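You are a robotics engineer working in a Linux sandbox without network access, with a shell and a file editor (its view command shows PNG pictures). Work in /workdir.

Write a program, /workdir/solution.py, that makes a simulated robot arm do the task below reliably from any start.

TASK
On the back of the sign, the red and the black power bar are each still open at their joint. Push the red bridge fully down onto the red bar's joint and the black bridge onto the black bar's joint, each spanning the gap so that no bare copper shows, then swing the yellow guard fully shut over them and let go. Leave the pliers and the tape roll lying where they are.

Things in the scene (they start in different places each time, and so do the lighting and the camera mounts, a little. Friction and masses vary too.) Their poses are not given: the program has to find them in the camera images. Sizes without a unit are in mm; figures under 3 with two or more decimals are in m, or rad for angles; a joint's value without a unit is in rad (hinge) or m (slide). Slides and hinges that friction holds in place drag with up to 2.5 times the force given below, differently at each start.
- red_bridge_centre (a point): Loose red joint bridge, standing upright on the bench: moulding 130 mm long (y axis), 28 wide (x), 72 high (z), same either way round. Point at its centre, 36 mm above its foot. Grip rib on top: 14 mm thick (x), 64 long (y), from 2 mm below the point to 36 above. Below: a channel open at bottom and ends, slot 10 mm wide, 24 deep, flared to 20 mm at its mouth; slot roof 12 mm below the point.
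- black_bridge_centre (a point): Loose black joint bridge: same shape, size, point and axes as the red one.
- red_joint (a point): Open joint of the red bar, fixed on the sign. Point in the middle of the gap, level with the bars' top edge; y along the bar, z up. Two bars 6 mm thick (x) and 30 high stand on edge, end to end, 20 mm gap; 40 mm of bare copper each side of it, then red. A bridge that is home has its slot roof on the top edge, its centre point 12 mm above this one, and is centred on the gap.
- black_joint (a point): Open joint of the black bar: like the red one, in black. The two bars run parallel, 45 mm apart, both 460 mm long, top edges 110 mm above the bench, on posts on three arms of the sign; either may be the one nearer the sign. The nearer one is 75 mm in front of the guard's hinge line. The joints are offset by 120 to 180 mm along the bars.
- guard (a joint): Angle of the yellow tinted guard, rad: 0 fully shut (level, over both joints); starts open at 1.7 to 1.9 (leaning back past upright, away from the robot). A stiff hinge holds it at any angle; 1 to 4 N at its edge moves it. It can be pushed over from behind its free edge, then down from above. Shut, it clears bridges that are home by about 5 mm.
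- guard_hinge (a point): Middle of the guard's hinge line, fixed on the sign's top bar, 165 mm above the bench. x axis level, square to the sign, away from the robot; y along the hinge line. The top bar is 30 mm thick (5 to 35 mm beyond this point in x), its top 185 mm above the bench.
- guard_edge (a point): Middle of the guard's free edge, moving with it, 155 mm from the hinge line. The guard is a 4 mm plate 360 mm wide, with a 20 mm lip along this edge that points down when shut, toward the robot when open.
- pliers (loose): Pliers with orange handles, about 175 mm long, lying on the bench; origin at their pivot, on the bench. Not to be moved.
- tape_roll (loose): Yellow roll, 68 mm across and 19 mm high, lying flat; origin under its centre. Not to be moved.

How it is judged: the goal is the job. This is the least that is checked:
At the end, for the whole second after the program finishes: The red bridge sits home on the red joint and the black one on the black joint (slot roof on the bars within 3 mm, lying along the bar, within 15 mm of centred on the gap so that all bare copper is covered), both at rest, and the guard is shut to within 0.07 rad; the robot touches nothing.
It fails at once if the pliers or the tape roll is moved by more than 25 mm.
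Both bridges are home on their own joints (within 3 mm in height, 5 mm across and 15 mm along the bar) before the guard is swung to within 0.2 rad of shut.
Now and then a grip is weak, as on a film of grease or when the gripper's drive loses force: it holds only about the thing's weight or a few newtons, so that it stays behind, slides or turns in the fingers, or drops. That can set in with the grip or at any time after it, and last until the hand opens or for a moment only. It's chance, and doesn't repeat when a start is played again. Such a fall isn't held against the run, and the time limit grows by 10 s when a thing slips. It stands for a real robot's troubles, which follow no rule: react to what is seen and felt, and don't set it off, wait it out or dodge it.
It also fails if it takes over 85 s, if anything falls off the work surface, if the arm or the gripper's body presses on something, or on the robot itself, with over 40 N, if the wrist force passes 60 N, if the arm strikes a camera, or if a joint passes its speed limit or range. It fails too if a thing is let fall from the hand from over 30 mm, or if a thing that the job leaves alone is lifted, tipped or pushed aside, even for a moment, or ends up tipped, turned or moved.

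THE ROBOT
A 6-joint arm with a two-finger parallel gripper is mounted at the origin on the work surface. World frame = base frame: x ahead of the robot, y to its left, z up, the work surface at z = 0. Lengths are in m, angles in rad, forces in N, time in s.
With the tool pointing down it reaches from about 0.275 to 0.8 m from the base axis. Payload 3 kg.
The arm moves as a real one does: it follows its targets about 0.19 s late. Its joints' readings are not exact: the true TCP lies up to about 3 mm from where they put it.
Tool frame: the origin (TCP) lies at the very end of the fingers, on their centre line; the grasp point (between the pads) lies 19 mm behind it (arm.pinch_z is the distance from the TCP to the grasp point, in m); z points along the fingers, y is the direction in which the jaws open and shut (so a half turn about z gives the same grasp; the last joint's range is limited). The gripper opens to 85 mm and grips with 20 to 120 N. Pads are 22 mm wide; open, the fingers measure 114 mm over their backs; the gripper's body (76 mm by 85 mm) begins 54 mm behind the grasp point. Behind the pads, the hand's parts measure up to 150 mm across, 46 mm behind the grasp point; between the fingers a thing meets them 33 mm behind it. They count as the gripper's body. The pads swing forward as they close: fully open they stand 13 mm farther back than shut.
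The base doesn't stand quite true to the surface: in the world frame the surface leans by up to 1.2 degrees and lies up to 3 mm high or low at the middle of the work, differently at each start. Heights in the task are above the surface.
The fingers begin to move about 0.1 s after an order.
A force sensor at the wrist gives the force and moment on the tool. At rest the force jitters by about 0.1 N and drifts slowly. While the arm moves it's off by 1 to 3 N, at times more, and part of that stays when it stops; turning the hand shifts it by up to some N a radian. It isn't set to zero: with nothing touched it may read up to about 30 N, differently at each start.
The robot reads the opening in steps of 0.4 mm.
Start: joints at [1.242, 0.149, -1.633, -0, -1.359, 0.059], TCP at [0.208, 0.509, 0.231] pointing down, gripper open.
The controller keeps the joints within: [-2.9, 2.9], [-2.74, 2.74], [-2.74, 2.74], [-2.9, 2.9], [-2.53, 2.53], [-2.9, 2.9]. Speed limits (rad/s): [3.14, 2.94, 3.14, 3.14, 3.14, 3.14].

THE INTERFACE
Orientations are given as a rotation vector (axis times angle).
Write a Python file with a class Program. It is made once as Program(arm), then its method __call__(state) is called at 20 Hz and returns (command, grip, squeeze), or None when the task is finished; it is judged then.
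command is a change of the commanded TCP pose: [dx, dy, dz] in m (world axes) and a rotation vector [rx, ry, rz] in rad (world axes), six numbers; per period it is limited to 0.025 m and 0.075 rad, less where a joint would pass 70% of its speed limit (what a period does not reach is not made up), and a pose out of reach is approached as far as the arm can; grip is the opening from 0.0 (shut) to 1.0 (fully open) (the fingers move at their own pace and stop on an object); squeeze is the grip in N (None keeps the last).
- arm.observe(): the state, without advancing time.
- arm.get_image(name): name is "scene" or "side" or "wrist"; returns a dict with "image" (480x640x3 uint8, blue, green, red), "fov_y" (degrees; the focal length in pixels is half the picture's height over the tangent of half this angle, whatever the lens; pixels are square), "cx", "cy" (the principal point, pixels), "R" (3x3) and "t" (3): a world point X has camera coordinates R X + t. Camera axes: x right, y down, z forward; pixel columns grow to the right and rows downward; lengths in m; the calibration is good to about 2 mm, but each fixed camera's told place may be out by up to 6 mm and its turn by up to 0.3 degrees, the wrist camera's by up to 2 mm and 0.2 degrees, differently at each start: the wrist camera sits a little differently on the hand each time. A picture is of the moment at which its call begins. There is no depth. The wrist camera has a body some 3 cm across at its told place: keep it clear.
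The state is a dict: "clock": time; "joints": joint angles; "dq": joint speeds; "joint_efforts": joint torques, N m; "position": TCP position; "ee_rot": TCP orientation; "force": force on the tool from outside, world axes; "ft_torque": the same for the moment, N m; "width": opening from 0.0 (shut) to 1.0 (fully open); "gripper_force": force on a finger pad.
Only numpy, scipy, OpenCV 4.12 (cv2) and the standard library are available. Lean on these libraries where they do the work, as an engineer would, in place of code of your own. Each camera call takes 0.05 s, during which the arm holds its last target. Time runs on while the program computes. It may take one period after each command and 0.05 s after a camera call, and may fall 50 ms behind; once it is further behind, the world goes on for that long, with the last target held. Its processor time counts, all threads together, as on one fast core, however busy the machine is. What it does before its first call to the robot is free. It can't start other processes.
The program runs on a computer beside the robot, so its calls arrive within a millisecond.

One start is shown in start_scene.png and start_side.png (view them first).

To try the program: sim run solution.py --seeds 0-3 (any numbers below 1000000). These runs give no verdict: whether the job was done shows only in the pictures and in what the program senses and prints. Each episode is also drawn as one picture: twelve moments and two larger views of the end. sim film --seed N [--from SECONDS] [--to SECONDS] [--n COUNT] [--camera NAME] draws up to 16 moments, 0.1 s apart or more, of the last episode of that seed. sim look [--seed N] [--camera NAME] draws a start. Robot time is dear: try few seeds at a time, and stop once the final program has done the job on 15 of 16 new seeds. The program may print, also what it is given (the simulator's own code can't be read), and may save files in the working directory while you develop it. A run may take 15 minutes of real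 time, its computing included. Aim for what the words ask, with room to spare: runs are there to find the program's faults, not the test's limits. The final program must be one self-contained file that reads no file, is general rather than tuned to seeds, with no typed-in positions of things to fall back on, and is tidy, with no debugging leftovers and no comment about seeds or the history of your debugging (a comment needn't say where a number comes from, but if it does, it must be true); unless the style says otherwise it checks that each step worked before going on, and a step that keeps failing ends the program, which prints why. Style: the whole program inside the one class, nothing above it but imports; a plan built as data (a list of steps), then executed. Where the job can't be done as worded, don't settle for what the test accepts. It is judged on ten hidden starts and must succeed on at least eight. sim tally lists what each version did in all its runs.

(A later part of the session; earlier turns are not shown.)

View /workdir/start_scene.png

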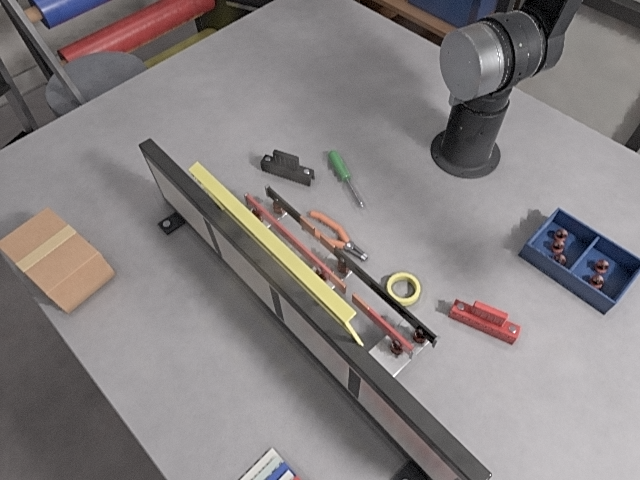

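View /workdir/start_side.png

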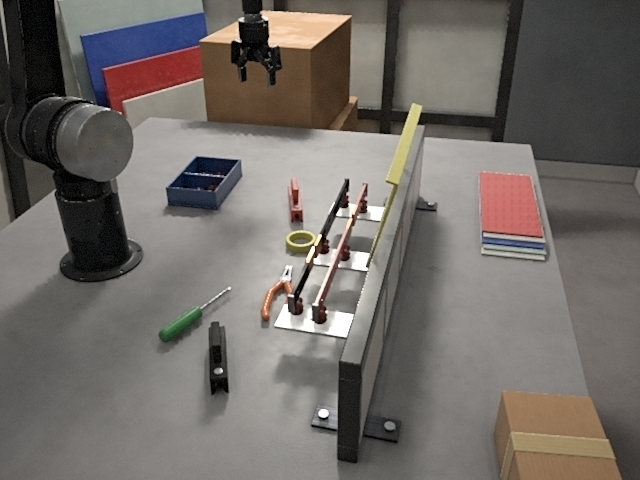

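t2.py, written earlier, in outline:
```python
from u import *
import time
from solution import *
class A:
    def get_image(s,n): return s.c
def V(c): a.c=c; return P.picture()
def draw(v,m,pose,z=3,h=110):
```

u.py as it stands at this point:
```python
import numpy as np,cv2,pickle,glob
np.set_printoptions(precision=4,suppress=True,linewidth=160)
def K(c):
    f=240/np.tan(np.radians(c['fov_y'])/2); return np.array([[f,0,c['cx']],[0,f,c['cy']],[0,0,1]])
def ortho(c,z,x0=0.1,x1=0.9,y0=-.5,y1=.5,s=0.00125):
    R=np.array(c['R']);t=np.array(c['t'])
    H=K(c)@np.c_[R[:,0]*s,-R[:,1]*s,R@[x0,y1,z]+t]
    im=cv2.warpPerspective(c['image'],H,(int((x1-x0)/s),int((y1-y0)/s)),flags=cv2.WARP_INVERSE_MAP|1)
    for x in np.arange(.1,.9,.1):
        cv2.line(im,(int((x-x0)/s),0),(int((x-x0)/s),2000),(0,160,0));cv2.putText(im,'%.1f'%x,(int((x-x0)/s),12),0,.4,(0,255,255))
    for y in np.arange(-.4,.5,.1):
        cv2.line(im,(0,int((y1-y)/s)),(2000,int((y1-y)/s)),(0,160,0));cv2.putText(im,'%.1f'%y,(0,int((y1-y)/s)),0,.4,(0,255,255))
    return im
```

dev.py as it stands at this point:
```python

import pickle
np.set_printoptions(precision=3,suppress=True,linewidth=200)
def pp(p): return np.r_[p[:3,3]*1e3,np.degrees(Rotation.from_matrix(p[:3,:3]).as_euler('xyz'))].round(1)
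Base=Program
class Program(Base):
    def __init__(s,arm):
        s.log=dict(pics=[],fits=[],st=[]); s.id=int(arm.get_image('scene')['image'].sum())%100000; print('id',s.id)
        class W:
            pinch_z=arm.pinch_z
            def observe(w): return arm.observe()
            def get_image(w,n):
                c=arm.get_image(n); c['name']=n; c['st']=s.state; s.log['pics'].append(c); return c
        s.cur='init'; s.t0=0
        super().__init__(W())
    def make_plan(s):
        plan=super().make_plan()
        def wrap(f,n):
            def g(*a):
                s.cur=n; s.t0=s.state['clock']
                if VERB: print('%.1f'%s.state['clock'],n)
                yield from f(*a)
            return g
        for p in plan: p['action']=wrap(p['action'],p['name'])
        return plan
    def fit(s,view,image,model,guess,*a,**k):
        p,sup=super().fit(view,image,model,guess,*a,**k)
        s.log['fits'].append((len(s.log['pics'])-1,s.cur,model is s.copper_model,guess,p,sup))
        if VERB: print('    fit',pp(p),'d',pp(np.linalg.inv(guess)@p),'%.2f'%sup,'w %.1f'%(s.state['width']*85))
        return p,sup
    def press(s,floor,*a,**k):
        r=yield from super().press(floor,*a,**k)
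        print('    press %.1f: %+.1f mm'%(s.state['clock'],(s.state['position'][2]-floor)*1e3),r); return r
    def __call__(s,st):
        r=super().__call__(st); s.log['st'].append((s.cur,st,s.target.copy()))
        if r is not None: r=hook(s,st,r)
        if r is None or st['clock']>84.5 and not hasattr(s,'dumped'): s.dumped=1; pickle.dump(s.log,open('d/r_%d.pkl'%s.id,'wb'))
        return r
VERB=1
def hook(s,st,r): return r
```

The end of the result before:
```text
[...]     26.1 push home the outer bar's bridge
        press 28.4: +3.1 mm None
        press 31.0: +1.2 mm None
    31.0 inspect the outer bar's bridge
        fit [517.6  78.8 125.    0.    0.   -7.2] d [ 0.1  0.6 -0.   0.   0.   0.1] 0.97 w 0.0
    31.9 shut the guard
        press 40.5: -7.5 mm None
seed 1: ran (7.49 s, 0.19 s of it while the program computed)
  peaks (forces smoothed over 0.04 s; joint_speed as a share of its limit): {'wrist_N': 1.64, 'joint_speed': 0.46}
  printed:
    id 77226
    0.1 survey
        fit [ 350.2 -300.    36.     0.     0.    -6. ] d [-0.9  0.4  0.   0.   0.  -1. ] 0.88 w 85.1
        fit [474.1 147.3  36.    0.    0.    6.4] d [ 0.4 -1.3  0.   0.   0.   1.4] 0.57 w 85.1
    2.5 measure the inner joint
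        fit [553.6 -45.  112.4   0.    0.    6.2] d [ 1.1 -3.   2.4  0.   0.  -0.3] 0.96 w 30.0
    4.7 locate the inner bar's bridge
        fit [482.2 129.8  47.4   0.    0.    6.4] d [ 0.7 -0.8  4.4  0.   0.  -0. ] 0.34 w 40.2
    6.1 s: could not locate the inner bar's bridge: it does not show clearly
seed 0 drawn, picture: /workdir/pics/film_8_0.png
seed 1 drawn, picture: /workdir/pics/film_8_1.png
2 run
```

```bash
cd /workdir; cat > show.py <<'E'
from t2 import *
import sys
L=pickle.load(open('d/r_%s.pkl'%sys.argv[1],'rb')); r=[]
last={}
for f in L['fits']: last[(f[0],round(f[4][1,3]*8))]=f
for i,n,cop,g,p,s in last.values():
    im=draw(V(L['pics'][i]),P.copper_model if cop else P.bridge_model,p,2,130); cv2.putText(im,'%d %s %.2f'%(i,n[:18],s),(2,14),0,.5,(0,255,255)); r.append(im)
while len(r)%5: r.append(r[0]*0)
cv2.imwrite('a.png',np.vstack([np.hstack(r[i:i+5]) for i in range(0,len(r),5)]))
E
python3 show.py 89786; cat > tr.py <<'E'
from u import *
import sys
L=pickle.load(open('d/r_%s.pkl'%sys.argv[1],'rb'));f0=None
for n,s,t in L['st'][::int(sys.argv[4])]:
    if float(sys.argv[2])<=s['clock']<=float(sys.argv[3]):
        if f0 is None: f0=s['force'];t0=s['ft_torque']
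        print('%.2f'%s['clock'],(s['position']*1e3).round(1),((t[:3]-s['position'])*1e3).round(1),(s['force']-f0).round(1),(s['ft_torque']-t0).round(2),'%.1f %.0f'%(s['width']*85,s['gripper_force']))
E
python3 tr.py 89786 7 18 3;python3 tr.py 89786 34 41.5 4; python3 -c "
from u import *
cv2.imwrite('b.png',np.hstack([pickle.load(open('d/r_%d.pkl'%i,'rb'))['pics'][1]['image'] for i in (89786,77226)]))"
```

View /workdir/a.png

View /workdir/b.png

View /workdir/pics/film_8_0.png

```text
7.03 [ 358.  -292.6   42.4] [ 0.  -0.4 -2.9] [0. 0. 0.] [0. 0. 0.] 40.2 0
7.18 [ 358.5 -293.    41.1] [-0.5 -0.  -1.6] [-0.6  0.9  0.6] [0.01 0.01 0.  ] 40.2 0
7.33 [ 358.4 -293.    40.7] [-0.4 -0.1 -1.2] [-0.3  0.7  0.1] [0. 0. 0.] 40.2 0
7.48 [ 358.3 -292.8   40.3] [-0.3 -0.2 -0.8] [-0.1  0.7  0.1] [ 0.   -0.    0.01] 19.1 0
7.63 [ 358.4 -292.9   40.4] [-0.4 -0.1 -0.9] [ 1.6  1.  15.9] [ 0.13 -0.2   0.  ] 12.9 81
7.78 [ 358.4 -292.9   40.4] [-0.4 -0.1 -0.9] [ 1.7  1.1 15.5] [ 0.13 -0.19 -0.  ] 12.9 81
7.98 [ 358.4 -292.9   40.4] [-0.4 -0.1  8.1] [ 1.7  1.1 15.6] [ 0.13 -0.2  -0.  ] 12.9 81
8.13 [ 357.9 -292.6   40.7] [ 0.1 -0.5 13.8] [-0.5  0.6 -2.3] [ 0.02  0.   -0.  ] 12.9 78
8.28 [ 354.8 -290.4   46.3] [ 3.2 -2.7  8.1] [-0.   0.8 -1.3] [ 0.    0.01 -0.  ] 12.9 78
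8.43 [ 356.  -291.2   51.4] [ 2.  -1.8  3.1] [-1.   0.1 -1.2] [-0. -0.  0.] 12.9 78
8.58 [ 357.4 -292.2   53.7] [ 0.6 -0.9  3.3] [-0.3  0.9 -1.7] [0. 0. 0.] 12.9 78
8.78 [ 357.7 -292.4   55.3] [ 0.3 -0.6 24.2] [ 0.6  0.8 -2. ] [-0. -0. -0.] 12.9 78
8.93 [ 357.3 -292.1   67.6] [ 0.8 -0.9 49.4] [-2.4  0.7 -2. ] [ 0.    0.01 -0.  ] 12.9 78
9.08 [ 357.9 -292.6   97.9] [ 0.1 -0.5 56.6] [-1.9 -0.6 -0.6] [ 0.01 -0.01 -0.  ] 12.9 78
9.23 [ 358.5 -293.   134.6] [ 8.1  1.4 48.1] [-0.6  1.  -2.2] [ 0.01 -0.    0.  ] 12.9 78
9.38 [ 362.3 -292.8  168.7] [34.6  6.3 18.7] [-1.4 -0.1  0.3] [-0.    0.08  0.  ] 12.9 78
9.53 [ 382.2 -290.6  190.2] [51.7 10.2 -5.1] [-0.9  0.7 -0.8] [0.01 0.09 0.01] 12.9 78
9.68 [ 414.8 -285.4  193.7] [ 56.   11.1 -10.9] [-0.3  0.2 -0.3] [0.03 0.05 0.01] 12.9 78
9.83 [ 450.8 -279.2  191.8] [ 53.9  14.  -11.1] [-1.7  1.4 -0.9] [0.04 0.04 0.01] 12.9 78
9.98 [ 486.6 -271.9  189.8] [34.5 32.8 -9.9] [-3.7  1.8 -2.3] [0.   0.02 0.01] 12.9 78
10.13 [ 511.8 -254.3  187. ] [14.3 52.4 -7.1] [-0.9  0.6 -3.7] [-0.02 -0.02  0.01] 12.9 78
10.28 [ 525.2 -223.6  186.2] [ 5.9 58.9 -6.3] [-3.  -0.6 -1.5] [0.02 0.01 0.02] 12.9 78
10.43 [ 530.9 -187.   185.4] [ 5.3 59.4 -5.5] [-1.8  1.3 -1. ] [0.04 0.06 0.01] 12.9 78
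10.58 [ 535.5 -149.6  185.7] [ 5.3 56.8 -5.8] [-2.7  0.1 -0.1] [0.05 0.06 0.01] 12.9 78
10.73 [ 540.2 -113.2  185.9] [ 2.6 35.5 -5.9] [-1.5 -0.1 -0.9] [0.1  0.06 0.01] 12.9 78
10.88 [543.8 -87.8 185.5] [-0.9 10.  -5.6] [-2.3  1.1 -0.5] [0.14 0.04 0.01] 12.9 78
11.03 [543.7 -79.4 182.9] [-0.9  1.7 -3. ] [-2.3  0.4 -1.2] [0.08 0.05 0.01] 12.9 78
11.18 [543.2 -78.2 181.7] [-0.6  1.  -4.5] [-2.7  0.7 -1.6] [0.05 0.05 0.01] 12.9 78
11.38 [543.2 -77.8 180.5] [ -1.3   1.8 -11.7] [-2.8  0.3 -1. ] [0.05 0.06 0.01] 12.9 78
11.53 [543.  -76.6 176. ] [ -1.3   1.1 -10. ] [-2.6  0.3 -1.3] [0.05 0.06 0.01] 12.9 78
11.68 [542.3 -75.5 170.8] [-0.6  0.  -4.7] [-2.5  0.1 -0.6] [0.06 0.07 0.01] 12.9 78
11.83 [542.  -75.3 168. ] [-0.3 -0.2 -2. ] [-2.6  0.6 -1.4] [0.05 0.05 0.01] 12.9 78
11.98 [542.  -75.3 167.2] [-0.3 -0.2 -5.1] [-2.1  0.7 -1.1] [0.05 0.04 0.  ] 12.9 78
12.13 [542.  -75.2 165.2] [-0.4 -0.3 -9.2] [-2.3  0.6 -1.3] [0.05 0.05 0.01] 12.9 78
12.28 [541.8 -75.2 159.7] [-0.2 -0.3 -9.6] [-2.6  1.1 -1.4] [0.06 0.07 0.  ] 12.9 78
12.43 [541.7 -75.2 153.6] [-0.1 -0.3 -8.2] [-2.9  1.1 -0.9] [0.06 0.05 0.  ] 12.9 78
12.58 [541.7 -75.2 148.3] [-0.  -0.3 -5.7] [-2.4  1.2 -1.4] [0.07 0.05 0.  ] 12.9 78
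12.73 [541.7 -75.2 144.6] [-0.1 -0.3 -3.8] [-2.7  0.6 -1. ] [0.05 0.06 0.01] 12.9 78
12.88 [541.8 -75.2 142.4] [-0.1 -0.3 -2.8] [-2.7  0.9 -1. ] [0.05 0.05 0.01] 12.9 78
13.03 [541.8 -75.3 140.9] [-0.1 -0.2 -2.5] [-2.3  0.6 -0.9] [0.05 0.05 0.  ] 12.9 78
13.18 [541.8 -75.3 139.7] [-0.2 -0.2 -2.5] [-2.5  1.  -1. ] [0.06 0.06 0.01] 12.9 78
13.33 [541.8 -75.3 138.4] [-0.1 -0.2 -2.4] [-2.6  0.7 -1.2] [0.05 0.06 0.01] 12.9 78
13.48 [541.8 -75.2 137.2] [-0.1 -0.3 -2.4] [-3.1  1.1 -1.1] [0.06 0.07 0.01] 12.9 78
13.63 [541.8 -75.2 136. ] [-0.1 -0.3 -2.4] [-2.7  0.8 -1.3] [0.05 0.06 0.01] 12.9 78
13.78 [541.8 -75.3 134.8] [-0.1 -0.2 -2.4] [-2.5  0.8 -0.9] [0.05 0.05 0.  ] 12.9 78
13.93 [541.8 -75.2 133.6] [-0.1 -0.3 -2.4] [-2.8  0.8 -1. ] [0.05 0.06 0.01] 12.9 78
14.08 [541.8 -75.2 132.4] [-0.1 -0.3 -2.4] [-2.7  1.  -0.7] [0.06 0.06 0.01] 12.9 78
14.23 [541.8 -75.2 131.2] [-0.1 -0.3 -2.4] [-2.7  0.8 -1.1] [0.05 0.06 0.  ] 12.9 78
14.38 [541.8 -75.3 129.9] [-0.1 -0.2 -2.4] [-2.5  0.4 -1.1] [0.05 0.06 0.01] 12.9 78
14.53 [541.8 -75.3 128.9] [-0.2 -0.2 -2.5] [-3.7  0.7  5.9] [0.15 0.33 0.02] 12.9 79
14.68 [541.9 -75.3 128.9] [-0.3 -0.2 -3.4] [-5.1  0.9 10.2] [0.2  0.58 0.01] 12.9 80
14.83 [542.5 -75.3 128.8] [-0.8 -0.2 -3.8] [-8.2  1.9 25.7] [0.4  1.19 0.01] 12.9 82
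14.98 [542.7 -75.3 128. ] [-1.  -0.2 -3. ] [-2.6  0.7  1.1] [0.04 0.03 0.01] 18.7 0
15.13 [541.8 -75.3 125.4] [-0.2 -0.3 -0.4] [-3.   1.   0.3] [0.06 0.07 0.01] 30.0 0
15.28 [541.8 -75.2 125.3] [-0.2 -0.3 10.2] [-2.6  0.7  0.5] [0.05 0.06 0.01] 30.0 0
15.43 [541.  -75.2 125.4] [ 0.7 -0.3 35.3] [-1.5  0.5 -0.2] [ 0.04 -0.01  0.  ] 30.0 0
15.58 [537.6 -74.9 140.9] [ 4.1 -0.6 26.1] [-2.9 -0.9 -0.1] [ 0.06  0.05 -0.  ] 30.0 0
15.73 [542.  -75.3 162.6] [-0.3 -0.2  4.4] [-1.   1.   1.5] [0.04 0.03 0.01] 30.0 0
15.88 [541.6 -75.2 166.3] [ 0.1 -0.3  0.7] [-2.3  0.9  0. ] [0.05 0.07 0.  ] 30.0 0
16.03 [541.3 -75.2 166.5] [ 0.3 -0.3  0.5] [-2.4  0.8  0.2] [0.06 0.05 0.  ] 30.0 0
16.18 [541.6 -75.2 166.9] [ 0.1 -0.3  0.1] [-2.7  0.8  0.1] [0.06 0.05 0.  ] 16.8 0
16.33 [541.6 -75.2 167. ] [ 0.  -0.3 -0. ] [-2.6  0.8  0.2] [0.05 0.06 0.  ] 0.0 0
16.48 [541.7 -75.2 167.4] [-0.  -0.3 -1.6] [-2.3  0.8 -0.1] [0.05 0.05 0.01] 0.0 0
16.63 [541.8 -75.2 167.7] [-0.1 -0.3 -3. ] [-2.4  0.8  0.1] [0.06 0.05 0.01] 0.0 0
16.78 [541.8 -75.2 167.7] [-0.1 -0.3 -4.3] [-2.5  0.8  0.1] [ 0.06  0.05 -0.  ] 0.0 0
16.93 [542.2 -75.3 167.6] [-0.5 -0.2 -5.4] [-2.1  0.4 -0. ] [0.05 0.06 0.01] 0.0 0
17.08 [543.8 -75.4 167.7] [-2.1 -0.1 -6.6] [-2.4  0.6  0.8] [0.06 0.06 0.  ] 0.0 0
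17.23 [543.8 -75.4 166.4] [-2.1 -0.1 -6.6] [-2.3  0.3  0.4] [0.05 0.07 0.01] 0.0 0
17.38 [542.4 -75.3 162.6] [-0.8 -0.2 -4. ] [-2.4  0.3 -0.2] [0.04 0.06 0.01] 0.0 0
17.53 [542.2 -75.3 160.6] [-0.5 -0.2 -3. ] [-2.9  1.  10.7] [0.14 0.15 0.01] 0.0 6
17.68 [542.7 -75.3 160.6] [-1.  -0.2  0.2] [-4.3  0.7 14. ] [0.09 0.33 0.01] 0.0 7
17.83 [542.9 -75.4 160.6] [ -5.3 -11.8  23.6] [-4.3  0.6 14.5] [0.05 0.38 0.01] 0.0 7
17.98 [537.7 -76.5 164. ] [-11.4 -42.5  43.6] [-4.1  3.3 -1.5] [0.15 0.04 0.  ] 0.0 0
34.13 [713.9 -18.8 339. ] [  8.4  -0.8 -35.1] [0. 0. 0.] [0. 0. 0.] 0.0 0
34.33 [719.8 -19.3 313.5] [ 2.5 -0.3 -9.6] [-0.   1.3 -1.3] [0.   0.05 0.  ] 0.0 0
34.53 [721.8 -19.3 307.7] [ 0.5 -0.3 -3.8] [-0.6  1.4  0.1] [0.02 0.04 0.  ] 0.0 0
34.73 [722.2 -18.9 305.3] [-5.8  0.1 -1. ] [0.  1.1 0.2] [0.02 0.04 0.  ] 0.0 0
34.93 [717.1 -18.9 297.9] [-19.5   2.6   8. ] [ 0.2  1.6 -1.4] [ 0.01 -0.   -0.01] 0.0 0
35.13 [700.3 -19.2 301.2] [-21.9   5.6   9.2] [ 1.  -0.6  0.4] [ 0.01  0.03 -0.  ] 0.0 0
35.33 [681.3 -19.6 305.7] [-22.2   8.5   8.8] [0.2 0.7 0.3] [ 0.01  0.03 -0.  ] 0.0 0
35.53 [662.1 -17.5 310. ] [-22.7   9.1   5.7] [0.  0.3 0.5] [ 0.    0.04 -0.  ] 0.0 0
35.73 [642.8 -14.9 311.9] [-23.1   9.2   2.1] [ 1.2 -0.4  0.3] [-0.35 -0.26  0.03] 0.0 1
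35.93 [623.1 -12.1 311.1] [-22.7   8.9  -1.7] [ 0.9 -0.2  1.9] [-0.27 -0.23  0.02] 0.0 1
36.13 [603.7  -9.2 307.3] [-21.7   8.5  -5.2] [-0.1 -0.2  1.9] [-0.16 -0.16  0.01] 0.0 1
36.33 [585.1  -6.4 300.7] [-20.3   8.1  -8.4] [ 0.4 -0.3  2.1] [-0.1 -0.1  0. ] 0.0 1
36.53 [567.6  -3.9 291.3] [-18.4   7.6 -11.4] [ 2.1 -0.1  1.6] [-0.05 -0.04 -0.  ] 0.0 1
36.73 [551.7  -1.5 279.6] [-16.1   7.1 -14.1] [-0.2  1.2  1.2] [-0.01  0.03  0.  ] 0.0 1
36.93 [537.6   0.5 265.6] [-13.4   6.7 -16.4] [0.2 2.4 1.1] [ 0.01  0.05 -0.  ] 0.0 1
37.13 [526.    3.8 250.5] [-10.8   4.6 -19. ] [-0.1 -0.8  0.4] [-0.18 -0.01  0.  ] -0.0 0
37.33 [516.7   7.7 234.2] [ -7.8   1.5 -21.6] [0.6 0.9 1.6] [-0.12  0.08  0.01] -0.0 0
37.53 [510.    9.6 215.7] [ -4.4   0.1 -18.9] [-0.8  0.2 -0.1] [0.   0.14 0.  ] -0.0 0
37.73 [506.2  10.2 200.7] [-1.  -0.5 -6.2] [-0.3  1.2  0.9] [ 0.05  0.14 -0.01] 0.0 0
37.93 [505.7  10.3 197. ] [-0.5 -0.6 -2.5] [-0.9  1.1  0.9] [0.02 0.15 0.  ] 0.0 0
38.13 [505.8  10.3 196.2] [-0.6 -0.6 -8.6] [-1.1  1.1  1. ] [ 0.01  0.15 -0.01] 0.0 0
38.33 [505.6  10.3 190.6] [-0.4 -0.6 -6.7] [-0.3  1.5  1.1] [ 0.08  0.13 -0.  ] 0.0 0
38.53 [505.3  10.3 185.3] [-0.1 -0.6 -3.3] [-0.8  1.3  1.1] [0.05 0.15 0.  ] 0.0 0
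38.73 [505.3  10.3 182.9] [-0.1 -0.6 -2.5] [-0.7  1.7  0.7] [0.04 0.15 0.  ] 0.0 0
38.93 [505.3  10.3 181.2] [-0.1 -0.5 -2.4] [-0.5  1.4  0.6] [0.04 0.15 0.  ] 0.0 0
39.13 [505.3  10.3 179.5] [-0.1 -0.6 -2.4] [-1.   1.7  0.6] [0.06 0.16 0.01] 0.0 0
39.33 [505.5   9.8 178. ] [-0.2 -0.1 -2.4] [-0.7  2.1  0.9] [0.13 0.11 0.  ] 0.0 0
39.53 [505.4   9.8 176.4] [-0.1 -0.1 -2.4] [-0.7  1.9  0.5] [ 0.13  0.12 -0.  ] 0.0 0
39.73 [505.4   9.8 174.8] [-0.1 -0.1 -2.4] [-0.6  1.4  1. ] [0.1  0.14 0.  ] 0.0 0
39.93 [505.3   9.9 173.2] [-0.1 -0.1 -2.4] [-0.6  1.5  1. ] [ 0.08  0.16 -0.  ] 0.0 0
40.13 [505.4   9.8 171.6] [-0.1 -0.1 -2.4] [-0.9  1.6  0.4] [0.07 0.17 0.  ] 0.0 0
40.33 [505.4   9.9 170.4] [-0.1 -0.2 -2.6] [-2.8  2.2  9.7] [0.27 0.57 0.01] 0.0 5
40.53 [505.4   9.9 170.3] [-0.7 -0.1  7.6] [-6.5  2.7 17.5] [0.36 1.26 0.01] 0.0 9
40.73 [504.    9.7 171.6] [-2.6  0.5 65.7] [ 0.2  0.6 -0.8] [0.01 0.01 0.  ] 0.0 0
40.93 [499.9   9.4 216.3] [-0.5  1.1 58.9] [ 0.1  1.4 -0.9] [-0.01  0.02 -0.  ] 0.0 0
41.13 [499.7  10.3 259.7] [-0.4  0.2 16.2] [-1.1  1.6  0.8] [ 0.01  0.02 -0.01] 0.0 0
41.33 [498.9  10.5 271.1] [0.4 0.  4.8] [-0.1  1.4 -0.2] [ 0.01  0.03 -0.01] 0.0 0
Traceback (most recent call last):
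  File "/workdir/show.py", line 1, in <module>
    from t2 import *
  File "/workdir/t2.py", line 6, in <module>
    a=A();P=Program(a)
            ~~~~~~~^^^
  File "/workdir/solution.py", line 48, in __init__
    self.state = arm.observe()
                 ^^^^^^^^^^^
AttributeError: 'A' object has no attribute 'observe'
```

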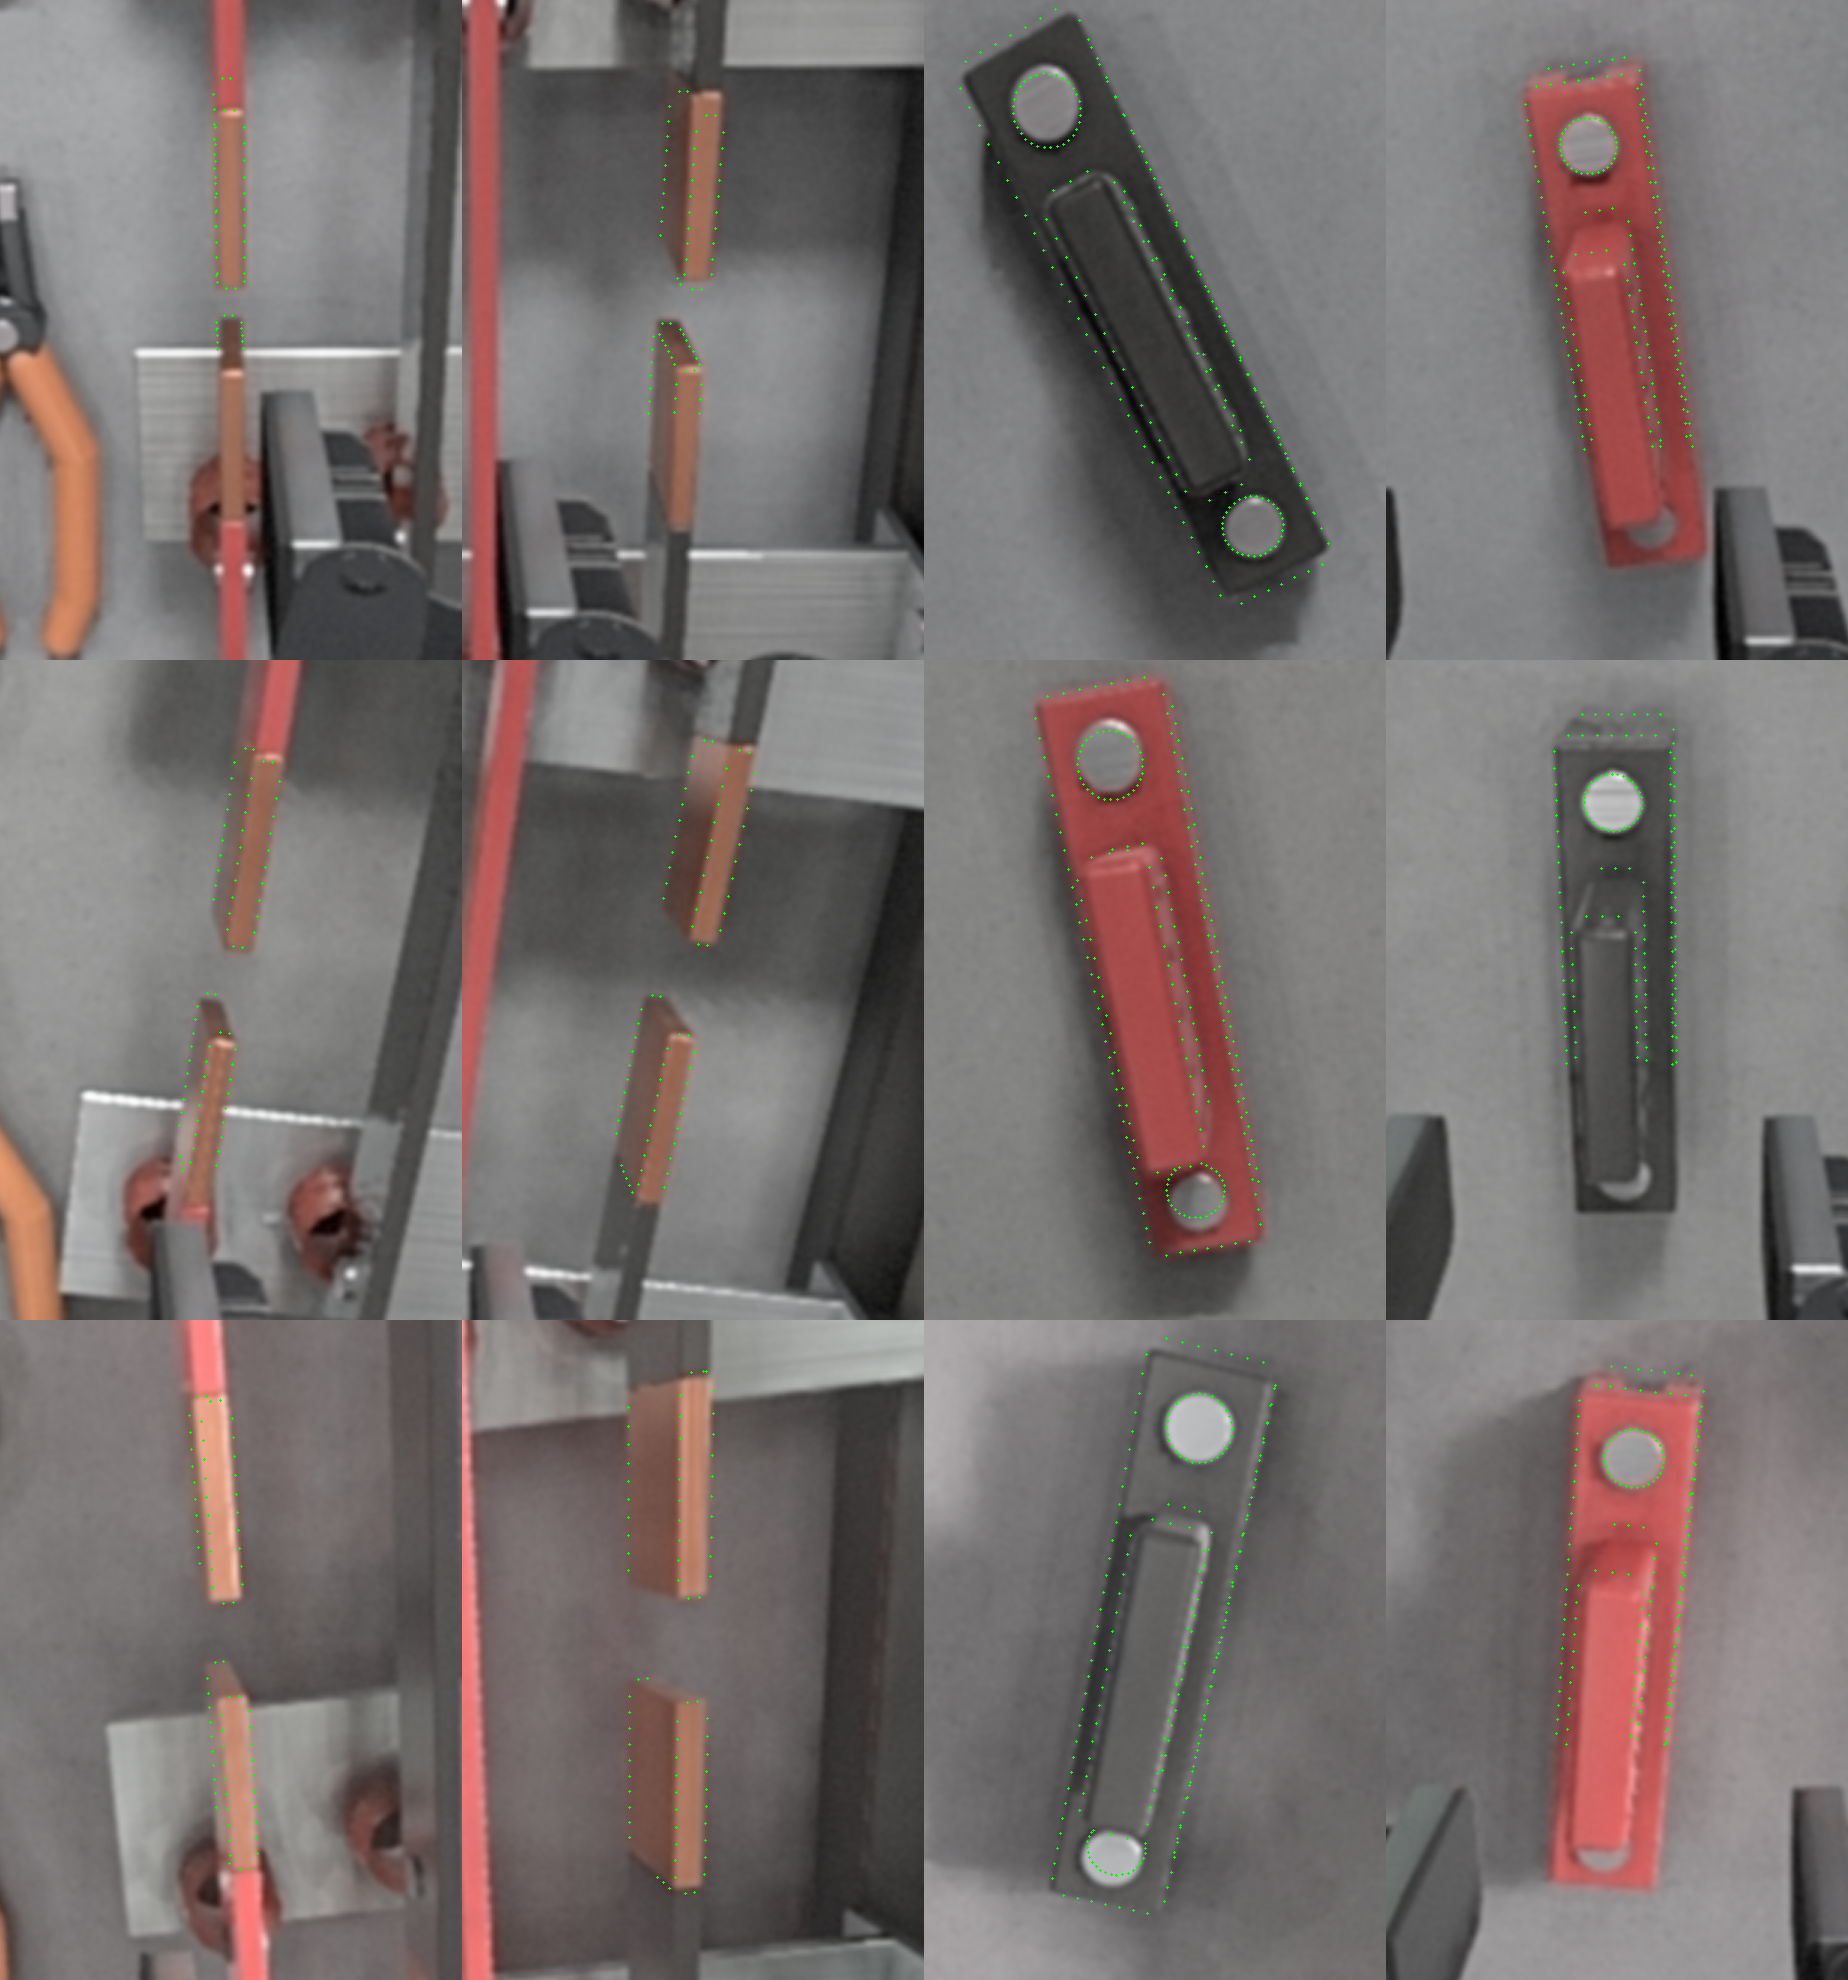

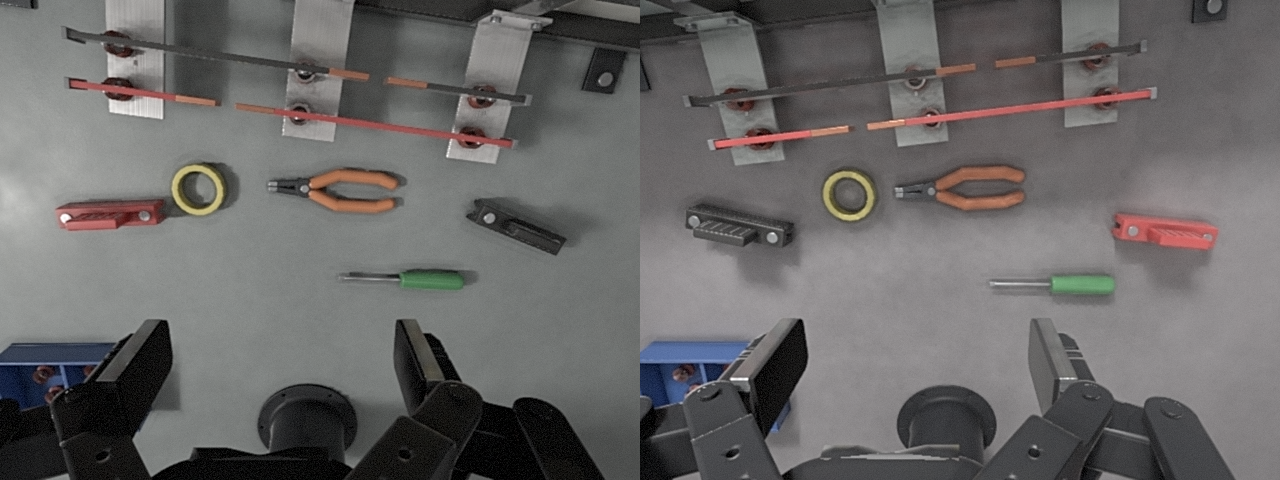

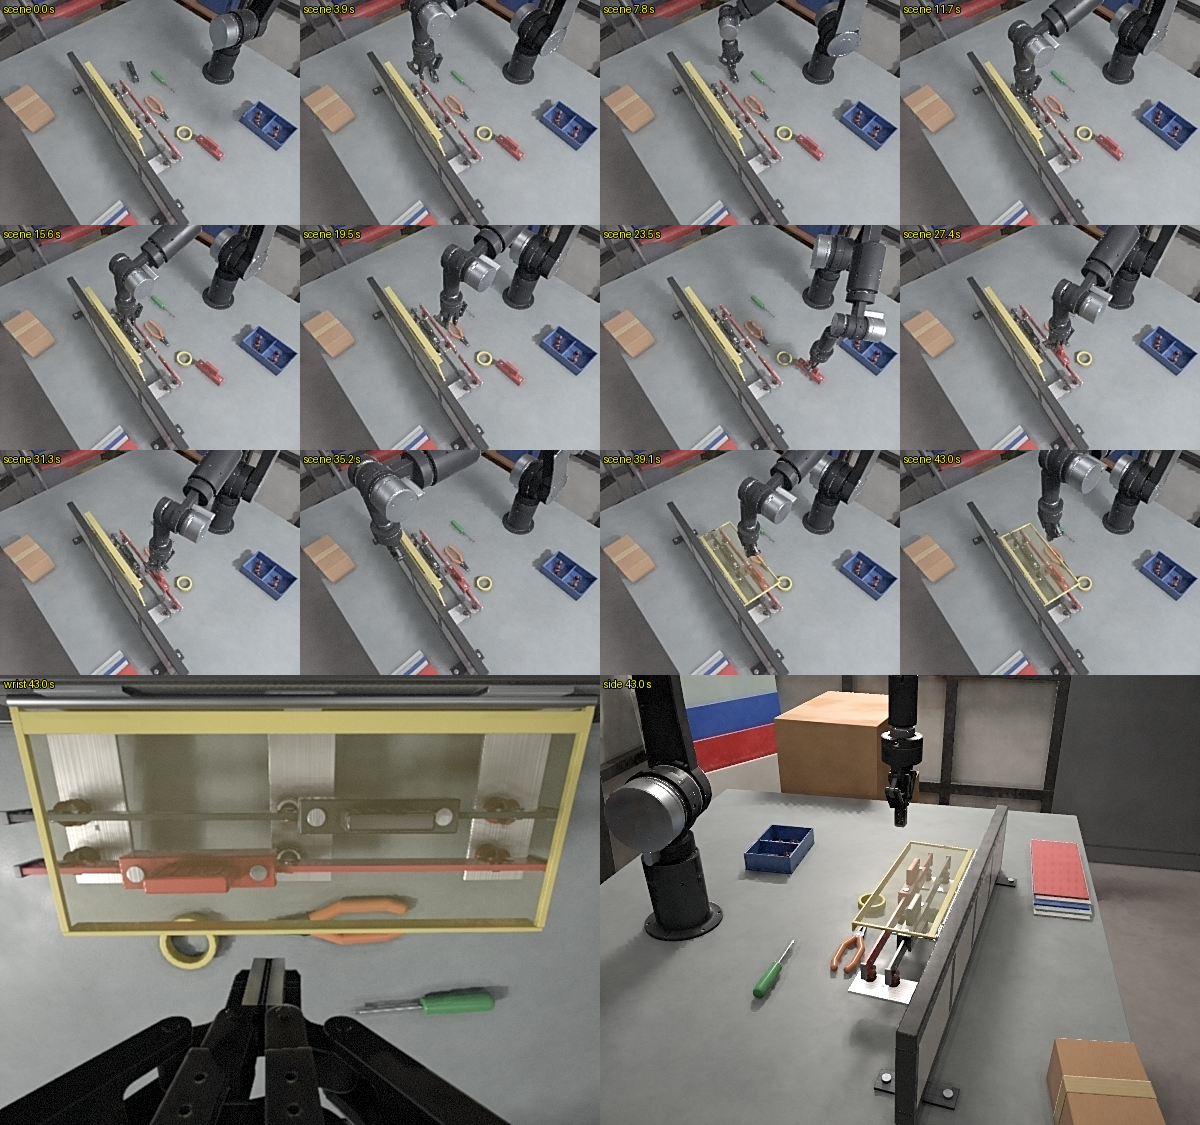

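```bash
cd /workdir; python3 - <<'E'
s=open('t2.py').read()
s=s.replace("a=A();P=Program(a)","a=A();a.c=pickle.load(open('d/v_89786.pkl','rb'))['A'];a.observe=lambda:a.c['st'];P=Program(a)")
open('t2.py','w').write(s)
E
python3 show.py 89786; python3 -c "
from t2 import *
L=pickle.load(open('d/r_89786.pkl','rb'));M=pickle.load(open('d/r_77226.pkl','rb'))
g=lambda c:cv2.cvtColor((P.colour_map(V(c),'black')*255).astype('u1'),8)
cv2.imwrite('b.png',np.vstack([np.hstack([g(L['pics'][1]),g(M['pics'][1])]),np.hstack([L['pics'][i]['image'] for i in (5,6)]),np.hstack([L['pics'][i]['image'] for i in (11,12)])]))
for X in L,M:
 for i,n,cop,g,p,s in X['fits']:
  if cop:
    v=V(X['pics'][i]); print(pp(p),pp(P.fit(v,v['image'],P.copper_model,p,np.array([.01,.01,.01,0,0,.005]),4,(5,3,2))[0]))
    ch=v['image'][...,2]-v['image'][...,0];ch=v['image'][...,1]-v['image'][...,0]; print('   ',pp(P.fit(v,ch,P.copper_model,p,np.array([.01,.01,.01,0,0,.005]),2,(5,3,2))[0]))
"
```

View /workdir/a.png

View /workdir/b.png

```text
[542.9 -77.7 120.9   0.    0.   -7.7] [543.3 -77.  111.4   0.    0.   -7. ]
    [543.2 -77.  111.6   0.    0.   -7.6]
[517.4  78.2 113.    0.    0.   -7.3] [517.4  77.9 114.3   0.    0.   -7.5]
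    [517.6  78.1 113.6   0.    0.   -7.3]
[553.6 -45.  112.4   0.    0.    6.2] [553.5 -45.3 108.9   0.    0.    6.4]
    [553.5 -45.1 108.4   0.    0.    6.3]
```

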